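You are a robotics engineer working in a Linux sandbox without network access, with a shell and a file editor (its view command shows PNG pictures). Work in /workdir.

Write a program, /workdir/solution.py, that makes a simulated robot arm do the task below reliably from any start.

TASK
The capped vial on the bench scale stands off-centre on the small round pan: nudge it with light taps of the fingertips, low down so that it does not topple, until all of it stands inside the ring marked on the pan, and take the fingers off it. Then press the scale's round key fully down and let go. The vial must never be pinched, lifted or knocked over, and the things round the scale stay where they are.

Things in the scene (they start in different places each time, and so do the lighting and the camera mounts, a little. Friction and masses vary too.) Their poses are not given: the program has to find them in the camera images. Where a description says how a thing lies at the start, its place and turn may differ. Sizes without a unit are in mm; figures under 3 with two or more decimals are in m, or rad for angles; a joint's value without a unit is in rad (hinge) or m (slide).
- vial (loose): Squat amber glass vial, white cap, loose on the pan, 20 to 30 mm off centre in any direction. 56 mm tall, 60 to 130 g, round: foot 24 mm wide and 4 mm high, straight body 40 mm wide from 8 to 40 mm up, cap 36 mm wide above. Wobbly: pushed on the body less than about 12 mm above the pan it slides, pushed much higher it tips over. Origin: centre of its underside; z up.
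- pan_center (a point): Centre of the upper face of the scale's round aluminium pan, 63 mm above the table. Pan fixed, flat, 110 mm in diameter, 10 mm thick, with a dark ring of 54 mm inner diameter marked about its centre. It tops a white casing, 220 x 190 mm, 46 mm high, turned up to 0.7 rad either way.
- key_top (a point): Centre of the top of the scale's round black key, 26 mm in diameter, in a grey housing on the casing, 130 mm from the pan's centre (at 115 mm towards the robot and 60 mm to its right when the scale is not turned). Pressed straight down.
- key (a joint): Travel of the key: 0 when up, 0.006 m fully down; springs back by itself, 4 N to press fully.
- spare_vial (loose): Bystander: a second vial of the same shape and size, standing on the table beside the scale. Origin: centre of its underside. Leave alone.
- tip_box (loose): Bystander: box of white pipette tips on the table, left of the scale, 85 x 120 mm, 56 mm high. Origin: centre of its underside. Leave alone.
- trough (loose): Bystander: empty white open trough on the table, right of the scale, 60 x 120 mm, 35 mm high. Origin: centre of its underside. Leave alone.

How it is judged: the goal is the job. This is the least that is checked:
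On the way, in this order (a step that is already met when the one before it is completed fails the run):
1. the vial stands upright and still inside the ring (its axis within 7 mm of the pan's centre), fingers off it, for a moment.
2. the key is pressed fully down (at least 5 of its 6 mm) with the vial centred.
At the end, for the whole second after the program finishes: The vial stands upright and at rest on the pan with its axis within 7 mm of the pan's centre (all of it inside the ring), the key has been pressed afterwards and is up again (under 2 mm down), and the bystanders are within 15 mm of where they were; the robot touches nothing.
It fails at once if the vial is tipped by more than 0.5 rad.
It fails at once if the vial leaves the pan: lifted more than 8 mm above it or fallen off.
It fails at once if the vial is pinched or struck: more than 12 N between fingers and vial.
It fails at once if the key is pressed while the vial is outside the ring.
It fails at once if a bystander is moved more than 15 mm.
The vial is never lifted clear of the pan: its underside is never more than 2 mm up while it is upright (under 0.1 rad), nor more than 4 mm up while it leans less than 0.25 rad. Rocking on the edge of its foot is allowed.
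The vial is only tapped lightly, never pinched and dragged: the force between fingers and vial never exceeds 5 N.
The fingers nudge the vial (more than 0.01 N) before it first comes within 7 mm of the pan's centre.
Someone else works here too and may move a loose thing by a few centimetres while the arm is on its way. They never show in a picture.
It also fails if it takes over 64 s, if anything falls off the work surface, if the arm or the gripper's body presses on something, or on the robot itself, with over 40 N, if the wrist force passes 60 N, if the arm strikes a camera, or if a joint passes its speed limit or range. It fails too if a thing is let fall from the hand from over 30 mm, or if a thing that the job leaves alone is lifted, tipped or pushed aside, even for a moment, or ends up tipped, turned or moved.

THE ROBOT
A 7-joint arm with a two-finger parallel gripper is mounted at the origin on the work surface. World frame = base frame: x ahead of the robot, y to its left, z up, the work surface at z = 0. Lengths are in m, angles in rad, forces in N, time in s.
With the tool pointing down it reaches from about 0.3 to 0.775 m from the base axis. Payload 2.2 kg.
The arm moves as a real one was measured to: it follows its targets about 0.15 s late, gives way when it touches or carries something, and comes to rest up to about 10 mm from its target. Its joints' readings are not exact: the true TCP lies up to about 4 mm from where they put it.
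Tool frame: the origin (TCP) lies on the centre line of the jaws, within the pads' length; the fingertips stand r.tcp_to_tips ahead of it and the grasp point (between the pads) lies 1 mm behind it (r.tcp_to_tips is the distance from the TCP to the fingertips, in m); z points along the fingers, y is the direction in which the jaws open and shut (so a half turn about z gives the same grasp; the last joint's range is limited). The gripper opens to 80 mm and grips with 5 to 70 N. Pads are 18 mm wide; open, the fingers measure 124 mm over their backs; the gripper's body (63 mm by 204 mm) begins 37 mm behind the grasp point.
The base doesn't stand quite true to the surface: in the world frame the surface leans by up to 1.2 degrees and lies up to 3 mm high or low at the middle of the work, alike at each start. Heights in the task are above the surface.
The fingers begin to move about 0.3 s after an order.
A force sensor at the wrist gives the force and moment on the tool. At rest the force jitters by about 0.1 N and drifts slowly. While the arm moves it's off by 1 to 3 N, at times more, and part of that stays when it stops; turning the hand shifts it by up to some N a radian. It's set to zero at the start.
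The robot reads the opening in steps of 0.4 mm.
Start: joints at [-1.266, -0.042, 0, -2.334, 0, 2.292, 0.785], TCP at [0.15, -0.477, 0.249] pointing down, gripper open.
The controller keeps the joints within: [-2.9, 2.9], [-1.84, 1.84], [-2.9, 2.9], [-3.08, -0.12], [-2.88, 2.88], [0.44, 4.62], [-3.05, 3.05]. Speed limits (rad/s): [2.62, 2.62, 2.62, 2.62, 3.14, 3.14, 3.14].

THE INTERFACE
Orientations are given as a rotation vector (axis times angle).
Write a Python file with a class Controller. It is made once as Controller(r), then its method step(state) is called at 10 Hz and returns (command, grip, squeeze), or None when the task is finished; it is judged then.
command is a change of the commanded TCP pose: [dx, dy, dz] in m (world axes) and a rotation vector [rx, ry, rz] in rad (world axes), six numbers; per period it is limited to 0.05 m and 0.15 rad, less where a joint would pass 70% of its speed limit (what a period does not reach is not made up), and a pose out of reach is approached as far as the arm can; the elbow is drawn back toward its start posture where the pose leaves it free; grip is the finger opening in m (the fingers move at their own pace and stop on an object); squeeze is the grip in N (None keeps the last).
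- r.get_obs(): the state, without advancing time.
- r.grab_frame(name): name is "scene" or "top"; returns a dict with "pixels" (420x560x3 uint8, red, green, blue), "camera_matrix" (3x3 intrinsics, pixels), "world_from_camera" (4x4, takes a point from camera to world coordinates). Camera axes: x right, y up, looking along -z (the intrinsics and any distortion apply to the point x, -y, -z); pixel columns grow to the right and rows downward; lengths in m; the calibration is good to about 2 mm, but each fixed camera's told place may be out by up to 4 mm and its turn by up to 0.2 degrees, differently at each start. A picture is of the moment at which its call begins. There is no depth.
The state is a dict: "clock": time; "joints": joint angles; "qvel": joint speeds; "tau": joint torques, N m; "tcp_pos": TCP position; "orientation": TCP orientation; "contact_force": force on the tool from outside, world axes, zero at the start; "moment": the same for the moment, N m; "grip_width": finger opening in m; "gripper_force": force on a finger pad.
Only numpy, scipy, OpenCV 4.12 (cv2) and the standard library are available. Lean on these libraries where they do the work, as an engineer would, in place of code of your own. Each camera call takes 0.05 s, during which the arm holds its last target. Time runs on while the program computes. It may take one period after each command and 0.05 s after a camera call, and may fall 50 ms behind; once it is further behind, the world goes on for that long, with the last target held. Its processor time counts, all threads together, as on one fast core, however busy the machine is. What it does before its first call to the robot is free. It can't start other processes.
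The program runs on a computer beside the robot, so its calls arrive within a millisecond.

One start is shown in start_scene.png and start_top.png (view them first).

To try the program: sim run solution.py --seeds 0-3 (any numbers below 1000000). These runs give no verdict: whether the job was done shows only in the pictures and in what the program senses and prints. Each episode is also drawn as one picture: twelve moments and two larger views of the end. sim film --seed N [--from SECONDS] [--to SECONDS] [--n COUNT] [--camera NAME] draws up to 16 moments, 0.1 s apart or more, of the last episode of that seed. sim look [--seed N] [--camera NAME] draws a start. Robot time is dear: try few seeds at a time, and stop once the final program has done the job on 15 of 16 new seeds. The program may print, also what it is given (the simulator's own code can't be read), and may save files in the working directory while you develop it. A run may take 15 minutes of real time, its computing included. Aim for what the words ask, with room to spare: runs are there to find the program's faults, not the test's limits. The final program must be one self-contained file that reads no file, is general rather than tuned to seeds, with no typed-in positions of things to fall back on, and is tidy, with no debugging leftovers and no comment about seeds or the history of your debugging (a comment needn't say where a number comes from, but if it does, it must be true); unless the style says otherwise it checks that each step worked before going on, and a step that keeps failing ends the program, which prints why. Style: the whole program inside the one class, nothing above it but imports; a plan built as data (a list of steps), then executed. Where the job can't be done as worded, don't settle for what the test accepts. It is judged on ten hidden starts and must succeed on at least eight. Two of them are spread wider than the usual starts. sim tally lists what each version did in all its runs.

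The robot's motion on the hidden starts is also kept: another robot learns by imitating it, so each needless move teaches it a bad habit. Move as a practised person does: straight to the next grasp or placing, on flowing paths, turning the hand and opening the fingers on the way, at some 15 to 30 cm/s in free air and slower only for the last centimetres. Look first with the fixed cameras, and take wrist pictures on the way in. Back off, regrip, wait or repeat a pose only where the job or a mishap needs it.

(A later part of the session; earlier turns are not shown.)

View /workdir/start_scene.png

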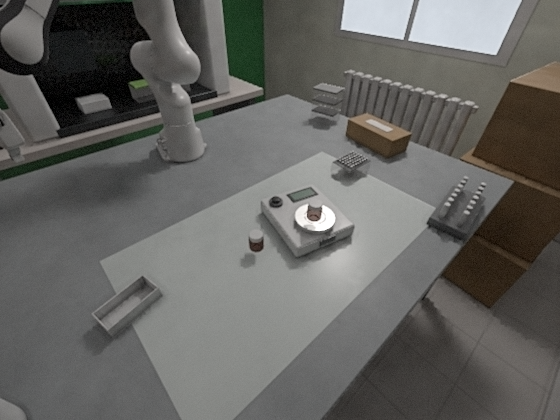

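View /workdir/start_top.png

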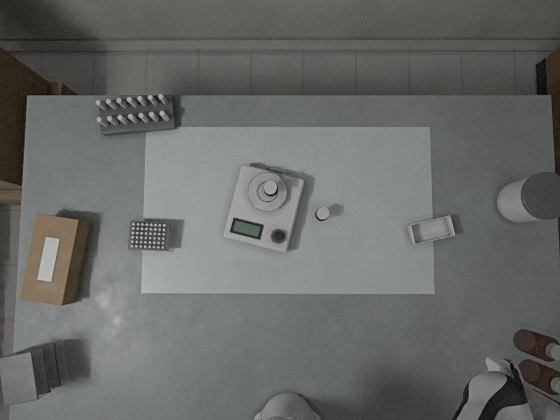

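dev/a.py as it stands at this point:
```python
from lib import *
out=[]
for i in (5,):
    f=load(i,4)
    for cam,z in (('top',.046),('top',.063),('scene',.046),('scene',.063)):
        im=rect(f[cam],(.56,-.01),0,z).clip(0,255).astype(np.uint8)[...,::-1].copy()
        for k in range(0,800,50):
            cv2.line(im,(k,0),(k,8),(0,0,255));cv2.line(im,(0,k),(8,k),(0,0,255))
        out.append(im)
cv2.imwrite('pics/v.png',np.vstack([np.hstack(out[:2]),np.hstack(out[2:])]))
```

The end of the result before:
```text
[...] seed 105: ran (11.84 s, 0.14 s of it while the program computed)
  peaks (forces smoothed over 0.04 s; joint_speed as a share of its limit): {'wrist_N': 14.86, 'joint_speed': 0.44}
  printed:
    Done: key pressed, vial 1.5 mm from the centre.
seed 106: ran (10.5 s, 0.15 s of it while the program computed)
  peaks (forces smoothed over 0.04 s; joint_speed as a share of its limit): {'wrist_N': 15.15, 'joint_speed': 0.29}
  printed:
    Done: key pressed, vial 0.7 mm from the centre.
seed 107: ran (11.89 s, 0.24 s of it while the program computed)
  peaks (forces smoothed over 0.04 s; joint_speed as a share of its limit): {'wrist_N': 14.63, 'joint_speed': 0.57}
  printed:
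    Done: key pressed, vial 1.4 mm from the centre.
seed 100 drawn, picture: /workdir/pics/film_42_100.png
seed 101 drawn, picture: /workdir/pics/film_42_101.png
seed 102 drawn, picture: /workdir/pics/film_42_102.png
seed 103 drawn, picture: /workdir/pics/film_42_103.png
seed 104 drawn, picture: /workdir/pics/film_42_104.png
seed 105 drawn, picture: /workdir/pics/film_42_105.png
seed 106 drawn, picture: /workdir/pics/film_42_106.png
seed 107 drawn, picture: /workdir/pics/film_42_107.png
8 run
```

```bash
cd /workdir; sim run solution.py --seeds 108-115 | grep -v drawn; sim tally | tail -3; python3 - <<'E'
import cv2,glob,numpy as np
T=[]
for s in range(100,116):
    im=cv2.imread(glob.glob(f'pics/film_*_{s}.png')[0])[675:,600:][150:330,215:425]
    im=cv2.resize(im,None,fx=2.3,fy=2.3,interpolation=cv2.INTER_CUBIC);cv2.putText(im,str(s),(5,25),0,.8,(0,255,255),2);T.append(im)
cv2.imwrite('pics/v.png',np.vstack([np.hstack(T[i:i+4]) for i in range(0,16,4)]))
E
sim film --seed 102 --from 3.6 --to 8 --n 16
```

View /workdir/pics/v.png

```text
seed 108: ran (10.47 s, 0.12 s of it while the program computed)
  peaks (forces smoothed over 0.04 s; joint_speed as a share of its limit): {'wrist_N': 14.71, 'joint_speed': 0.32}
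  printed:
    Done: key pressed, vial 0.5 mm from the centre.
seed 109: ran (11.13 s, 0.23 s of it while the program computed)
  peaks (forces smoothed over 0.04 s; joint_speed as a share of its limit): {'wrist_N': 16.45, 'joint_speed': 0.41}
  printed:
    Done: key pressed, vial 2.5 mm from the centre.
seed 110: ran (10.65 s, 0.2 s of it while the program computed)
  peaks (forces smoothed over 0.04 s; joint_speed as a share of its limit): {'wrist_N': 13.48, 'joint_speed': 0.23}
  printed:
    Done: key pressed, vial 4.7 mm from the centre.
seed 111: ran (11.77 s, 0.17 s of it while the program computed)
  peaks (forces smoothed over 0.04 s; joint_speed as a share of its limit): {'wrist_N': 15.09, 'joint_speed': 0.47}
  printed:
    Done: key pressed, vial 1.6 mm from the centre.
seed 112: ran (11.48 s, 0.18 s of it while the program computed)
  peaks (forces smoothed over 0.04 s; joint_speed as a share of its limit): {'wrist_N': 16.86, 'joint_speed': 0.56}
  printed:
    Done: key pressed, vial 1.8 mm from the centre.
seed 113: ran (11.28 s, 0.18 s of it while the program computed)
  peaks (forces smoothed over 0.04 s; joint_speed as a share of its limit): {'wrist_N': 13.83, 'joint_speed': 0.54}
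  printed:
    Done: key pressed, vial 0.7 mm from the centre.
seed 114: ran (9.62 s, 0.17 s of it while the program computed)
  peaks (forces smoothed over 0.04 s; joint_speed as a share of its limit): {'wrist_N': 14.56, 'joint_speed': 0.64}
  printed:
    Done: key pressed, vial 0.7 mm from the centre.
seed 115: ran (14.67 s, 0.12 s of it while the program computed)
  peaks (forces smoothed over 0.04 s; joint_speed as a share of its limit): {'wrist_N': 13.7, 'joint_speed': 0.53}
  printed:
    Done: key pressed, vial 0.5 mm from the centre.
8 run
version 12, dev/run.py: 3 runs, on seeds 25-26,39; peak wrist force 17 N, highest fall 0 mm, largest shift of a thing to be left alone 0 mm
version 13, dev/run.py: 1 runs, on seeds 39; peak wrist force 15 N, highest fall 0 mm, largest shift of a thing to be left alone 0 mm
version 14, solution.py as it stands: 16 runs, on seeds 100-115; peak wrist force 18 N, highest fall 0 mm, largest shift of a thing to be left alone 0 mm
picture: /workdir/pics/part_0_102.png
```

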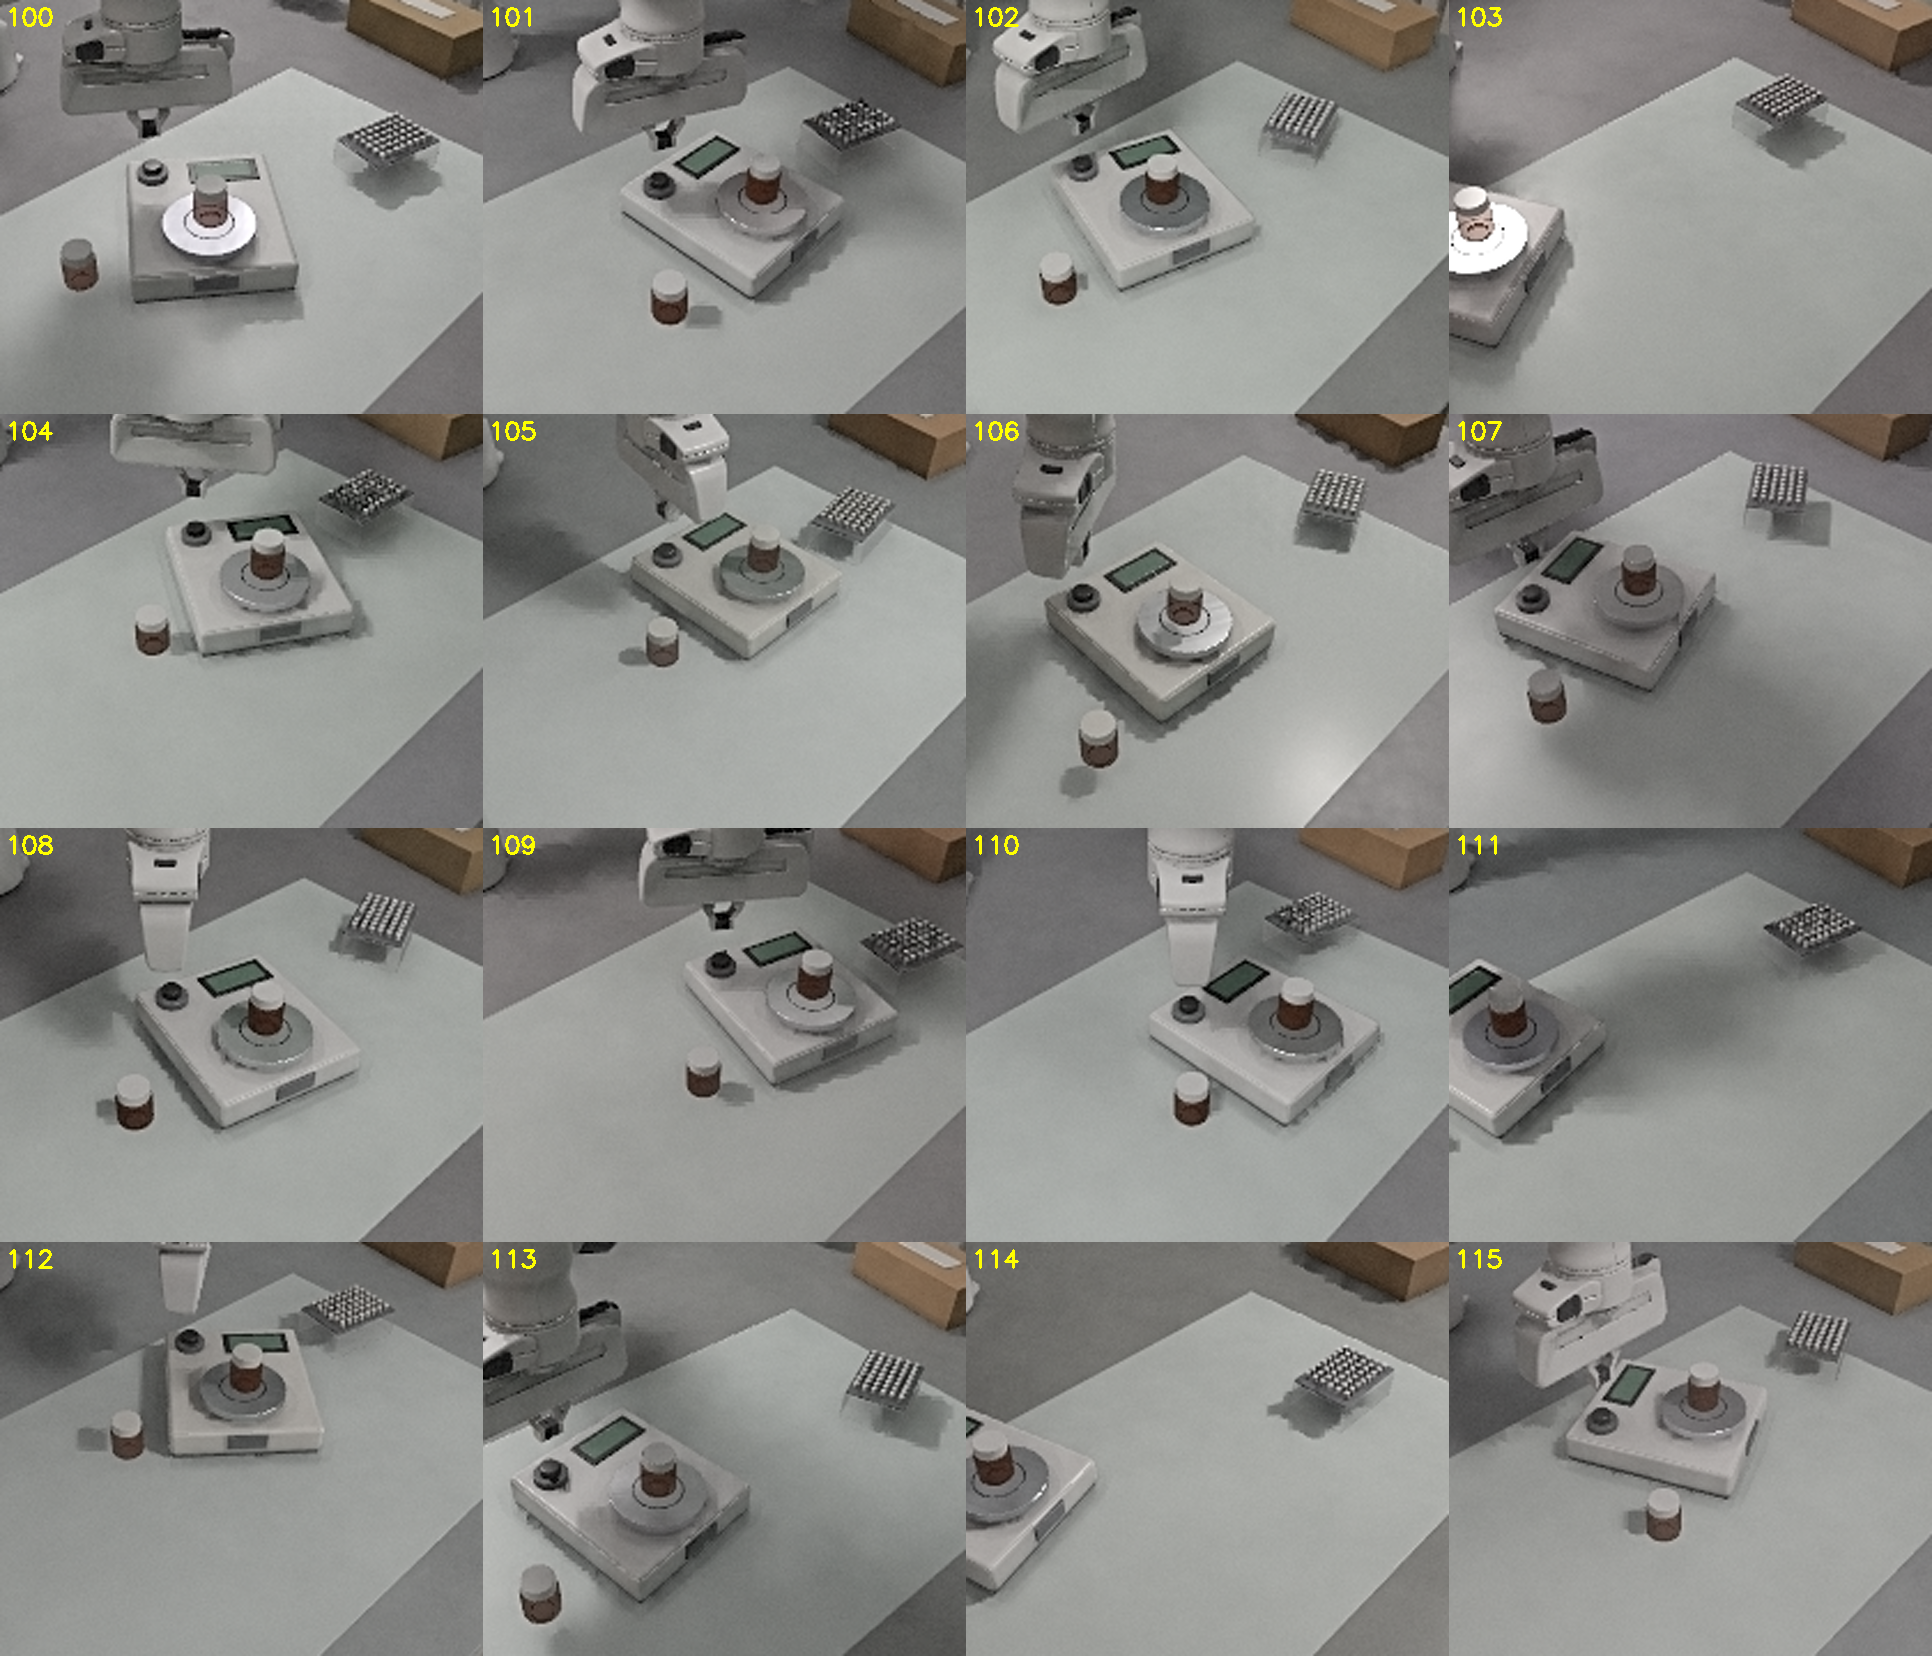

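View /workdir/pics/part_0_102.png

```bash
cd /workdir; sim film --seed 115 --from 1.5 --to 10.5 --n 16; cp $(ls -t pics/part_*115.png | head -1) pics/v.png; sed -n '300,520p' solution.py; grep -o "def [a-z_]*" solution.py | sort | uniq -d
```

View /workdir/pics/v.png

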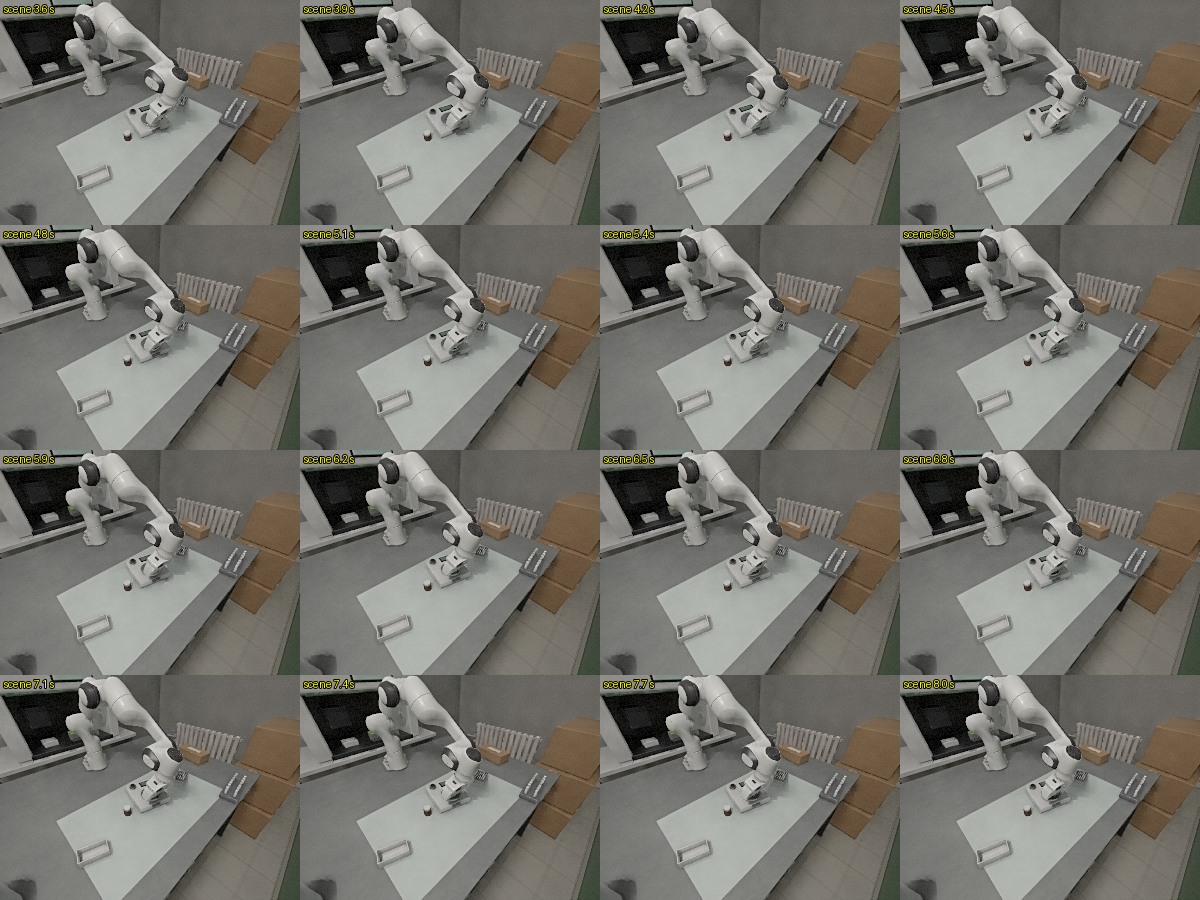

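```text
picture: /workdir/pics/part_1_115.png
        goals = [centre]
        if not self.best_lean(self.offset, centre):
            goals = [point for point in self.grid(0.036, 0.004)
                     if np.linalg.norm(point) > 0.009 and np.linalg.norm(point - self.offset) > 0.006
                     and self.best_lean(self.offset, point) and self.best_lean(point, centre, spare=0.004)]
        if goals:
            self.goal = min(goals, key=self.detour_cost)
            self.heading = self.unit(self.goal - self.offset)
            self.lean = self.best_lean(self.offset, self.goal)
        return bool(goals)

    def detour_cost(self, point):
        """The length of both pushes, with a price on turning the hand between them."""
        legs = (point - self.offset, -point)
        first, second = (self.nearest_yaw([np.arctan2(leg[1], leg[0])]) for leg in legs)
        return sum(np.linalg.norm(leg) for leg in legs) + 0.008 * abs(second - first)

    def best_lean(self, start, goal, spare=0.0):
        """The largest lean at which the arm reaches behind a vial at start, or None."""
        along = self.unit(goal - start)
        tips = self.pan + start - (self.BODY_R + self.PAD_HALF + self.STANDOFF) * along
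        for lean in self.LEANS:
            axis = np.sin(lean) * along - [0, 0, np.cos(lean)]
            span = tips - (self.TOOL_LENGTH + self.r.tcp_to_tips) * axis - [0, 0, self.LINKS[0][1]]
            wrist = span - self.LINKS[6][0] * self.unit(span - (span @ axis) * axis)
            if np.linalg.norm(wrist) < self.WRIST_REACH - spare:
                return lean
        return None

    def push_pose(self, offset, back=0.0, up=0.0):
        """The pose at which the fingertips' leading edge touches a vial standing at offset."""
        along = self.heading
        gap = self.BODY_R + self.PAD_HALF * np.cos(self.lean) + back
        height = self.TAP_HEIGHT - self.PAD_HALF * np.sin(self.lean) + up
        tips = self.pan + self.shift + offset - gap * along + [0, 0, height]
        yaw = self.nearest_yaw([np.arctan2(along[1], along[0])])
        return np.r_[tips, self.lean * along[1], -self.lean * along[0], yaw]

    def key_pose(self, up):
        """Upright above the key, turned so that the hand's long body keeps away from the vial."""
        x, y = (self.pan - self.key)[:2]
        free = np.arctan2(y, x) + np.linspace(-0.9, 0.9, 37)
        return np.r_[self.key + self.shift + [0, 0, up], 0, 0, self.nearest_yaw(free)]

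    def nearest_yaw(self, yaws):
        """Of these yaws and their half turns, the nearest that the last joint allows."""
        options = np.add.outer(yaws, np.pi * np.arange(-2, 3)).ravel()
        last_joint = np.pi / 4 + np.arctan2(self.pan[1], self.pan[0]) - options
        options = options[abs(last_joint) < 2.2]
        return options[np.argmin(abs(options - self.knots[-1][1][5]))]

    def clear_height(self):
        return self.pan[2] + self.VIAL_H + 0.030 if self.pan is not None else 0.0

    def route_up(self, height):
        """Up and away from the vial, if the fingertips are low."""
        here = self.setpoint(self.now)
        if here[2] > height - 0.015:
            return []
        away = np.zeros(6)
        away[:2] = self.unit(here[:2] - self.pan[:2] - (0 if self.offset is None else self.offset[:2]))
        return [(here + 0.008 * away + [0, 0, 0.005, 0, 0, 0], self.NEAR / 2),
                (here + 0.016 * away + [0, 0, height - here[2], 0, 0, 0], self.NEAR)]

    def route_behind_vial(self):
        low = self.push_pose(self.offset, back=self.STANDOFF)
        down = [(self.push_pose(self.offset, back=self.STANDOFF + 0.004, up=0.010), self.NEAR),
                (low, self.SLOW)]
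        here = self.setpoint(self.now)
        if np.linalg.norm((here - low)[:2]) < 0.02 and np.linalg.norm((here - low)[3:]) < 0.3:
            return down if here[2] > low[2] + 0.010 else down[1:]
        above = self.push_pose(self.offset, back=self.STANDOFF + 0.014, up=self.clear_height() - low[2])
        above[3:5] *= 0.7
        return self.route_up(self.clear_height()) + [(above, self.FAST)] + down

    def route_to_key(self):
        here, hover = self.setpoint(self.now), self.key_pose(self.KEY_HOVER)
        if np.linalg.norm((here - hover)[:2]) < 0.01:
            return [(hover, self.NEAR)]
        if (hover - here)[:2] @ (self.pan - here[:3])[:2] < 0:     # the way leads off from the vial
            return self.route_up(hover[2] + 0.010) + [(hover, self.FAST)]
        over = hover + 0.2 * (here - hover)
        over[2] = self.clear_height() - 0.010
        return self.route_up(self.clear_height()) + [(over, self.FAST), (hover, self.NEAR)]

    # ------------------------------------------------------------------ motion

    @property
    def now(self):
        return self.state["clock"]

    def force(self):
        return np.array(self.state["contact_force"])

    def follow(self, route):
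        """Drops what is left of the current route and starts this one: (pose, speed) pairs."""
        here = self.setpoint(self.now)
        self.knots = [knot for knot in self.knots if knot[0] < self.now] + [(self.now, here)]
        self.extend(route)

    def extend(self, route, dwell=0.0):
        time, pose = self.knots[-1]
        if time < self.now:
            time = self.now
            self.knots.append((time, pose))
        for target, speed in route:
            change = target - pose
            time += max(np.linalg.norm(change[:3]) / speed, np.linalg.norm(change[3:]) / self.TURN, 0.01)
            pose = target
            self.knots.append((time, pose))
        if dwell:
            self.knots.append((time + dwell, pose))

    def arrived(self, early=0.0):
        return self.now >= self.knots[-1][0] + self.BLEND + self.LAG - early

    def setpoint(self, time):
        times, poses = zip(*self.knots)
        return np.array([np.interp(time, times, column) for column in np.transpose(poses)])

    def reference(self, time):
        """The route with its corners rounded by a moving average."""
        weights = np.hanning(13)
        return self.setpoint(time - np.linspace(0, self.BLEND, 13)) @ weights / weights.sum()

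    def to_tcp(self, pose):
        turn = Rotation.from_rotvec([pose[3], pose[4], 0]) * Rotation.from_euler("ZX", [pose[5], np.pi])
        return pose[:3] - turn.apply([0, 0, self.r.tcp_to_tips]), turn

    def measured_pose(self):
        axes = Rotation.from_rotvec(self.state["orientation"]).as_matrix()
        tips = self.state["tcp_pos"] + self.r.tcp_to_tips * axes[:, 2]
        return np.r_[tips, axes[1, 2], -axes[0, 2], np.arctan2(axes[1, 0], axes[0, 0])]

    def servo(self):
        """The next command: the reference, a trim against the error, and a lead against friction."""
        actual = (self.state["tcp_pos"], Rotation.from_rotvec(self.state["orientation"]))
        due, ahead = self.reference(self.now - self.LAG), self.reference(self.now + self.PERIOD)
        error = self.difference(self.to_tcp(due), actual)
        self.stray = np.linalg.norm(error[:2])
        if self.yielding:
            error[:] = 0
        pace = np.linalg.norm((ahead - due) * [1, 1, 1, 0.2, 0.2, 0.2]) / (self.LAG + self.PERIOD)
        limit = np.repeat([0.04, 0.1], 3)
        self.trim = np.clip(self.trim + 0.17 * error / (1 + (pace / 0.05) ** 2), -limit, limit)
        aim = self.displaced(self.to_tcp(ahead), self.trim)

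        frames = self.joint_frames()
        jacobian = np.array([np.r_[np.cross(f[:3, 2], actual[0] - f[:3, 3]), f[:3, 2]] for f in frames]).T
        travel = np.linalg.pinv(jacobian, rcond=0.01) @ self.difference(aim, self.last_aim)
        self.slip, self.last_aim = np.clip(self.slip + travel / 0.003, -1, 1), aim
        spring = self.JOINT_SPRING + jacobian.T @ self.TOOL_SPRING @ jacobian
        lead = jacobian @ np.linalg.solve(spring, self.FRICTION * self.slip)

        command = self.difference(self.displaced(aim, lead), self.sent)
        command[:3] /= max(1, np.linalg.norm(command[:3]) / 0.045)
        command[3:] /= max(1, np.linalg.norm(command[3:]) / 0.135)
        self.sent = self.displaced(self.sent, command)
        return command

    def joint_frames(self):
        frames, frame = [], np.eye(4)
        for (a, d, alpha), angle in zip(self.LINKS, self.state["joints"]):
            link = np.eye(4)
            link[:3, :3] = Rotation.from_euler("XZ", [np.radians(alpha), angle]).as_matrix()
            link[:3, 3] = [a, 0, 0] + d * link[:3, 2]
            frame = frame @ link
            frames.append(frame)
        return frames

    @staticmethod
    def difference(a, b):
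        return np.r_[a[0] - b[0], (a[1] * b[1].inv()).as_rotvec()]

    @staticmethod
    def displaced(tcp, change):
        return tcp[0] + change[:3], Rotation.from_rotvec(change[3:]) * tcp[1]

    @staticmethod
    def unit(vector):
        return vector / max(np.linalg.norm(vector), 1e-9)

    @staticmethod
    def about_z(angle):
        return Rotation.from_euler("z", angle).as_matrix()

    # ------------------------------------------------------------------ vision
    # A contour is (kind, points, tangents, outward normals); its kind says how it looks.

    def grab(self, name):
        frame = self.r.grab_frame(name)
        self.state = self.r.get_obs()
        return frame

    def look(self):
        """Updates the vial's offset. True if it was found, False if its place is in view but it
        was not found, None if the robot hides that place from both cameras."""
        guess = np.zeros(3) if self.offset is None else self.offset
        found = None
        for name in ("scene", "top"):
            if self.in_view(self.vial_contours(name, guess)):
                offset = self.locate_vial(name, self.grab(name))
                if offset is not None:
                    self.offset = offset
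                    return True
                found = False
        return found

    def search_scale(self, frame):
        """Finds the display and key in a level view of the table: (x, y, yaw) and the match."""
        cell, half = 0.004, 25
        x, y = np.meshgrid(np.arange(0.15, 0.9, cell), np.arange(-0.5, 0.5, cell), indexing="ij")
        table = self.project(frame, np.stack([x, y, np.full_like(x, self.DISPLAY[2])], -1))
        view = self.sample(np.log(frame["pixels"].mean(2, dtype=np.float32) + 10), table)
        patch = cell * np.stack(np.mgrid[-half:half + 1, -half:half + 1], -1)
        middle = np.array([self.KEY[0], 0])
        best = (np.zeros(3), -1.0)
        for yaw in np.arange(-0.9, 0.91, 0.1):
            turn = self.about_z(yaw)[:2, :2]
            local = patch @ turn + middle
            bezel = (abs(local - self.DISPLAY[:2]) - self.DISPLAY_HALF).max(-1)
```

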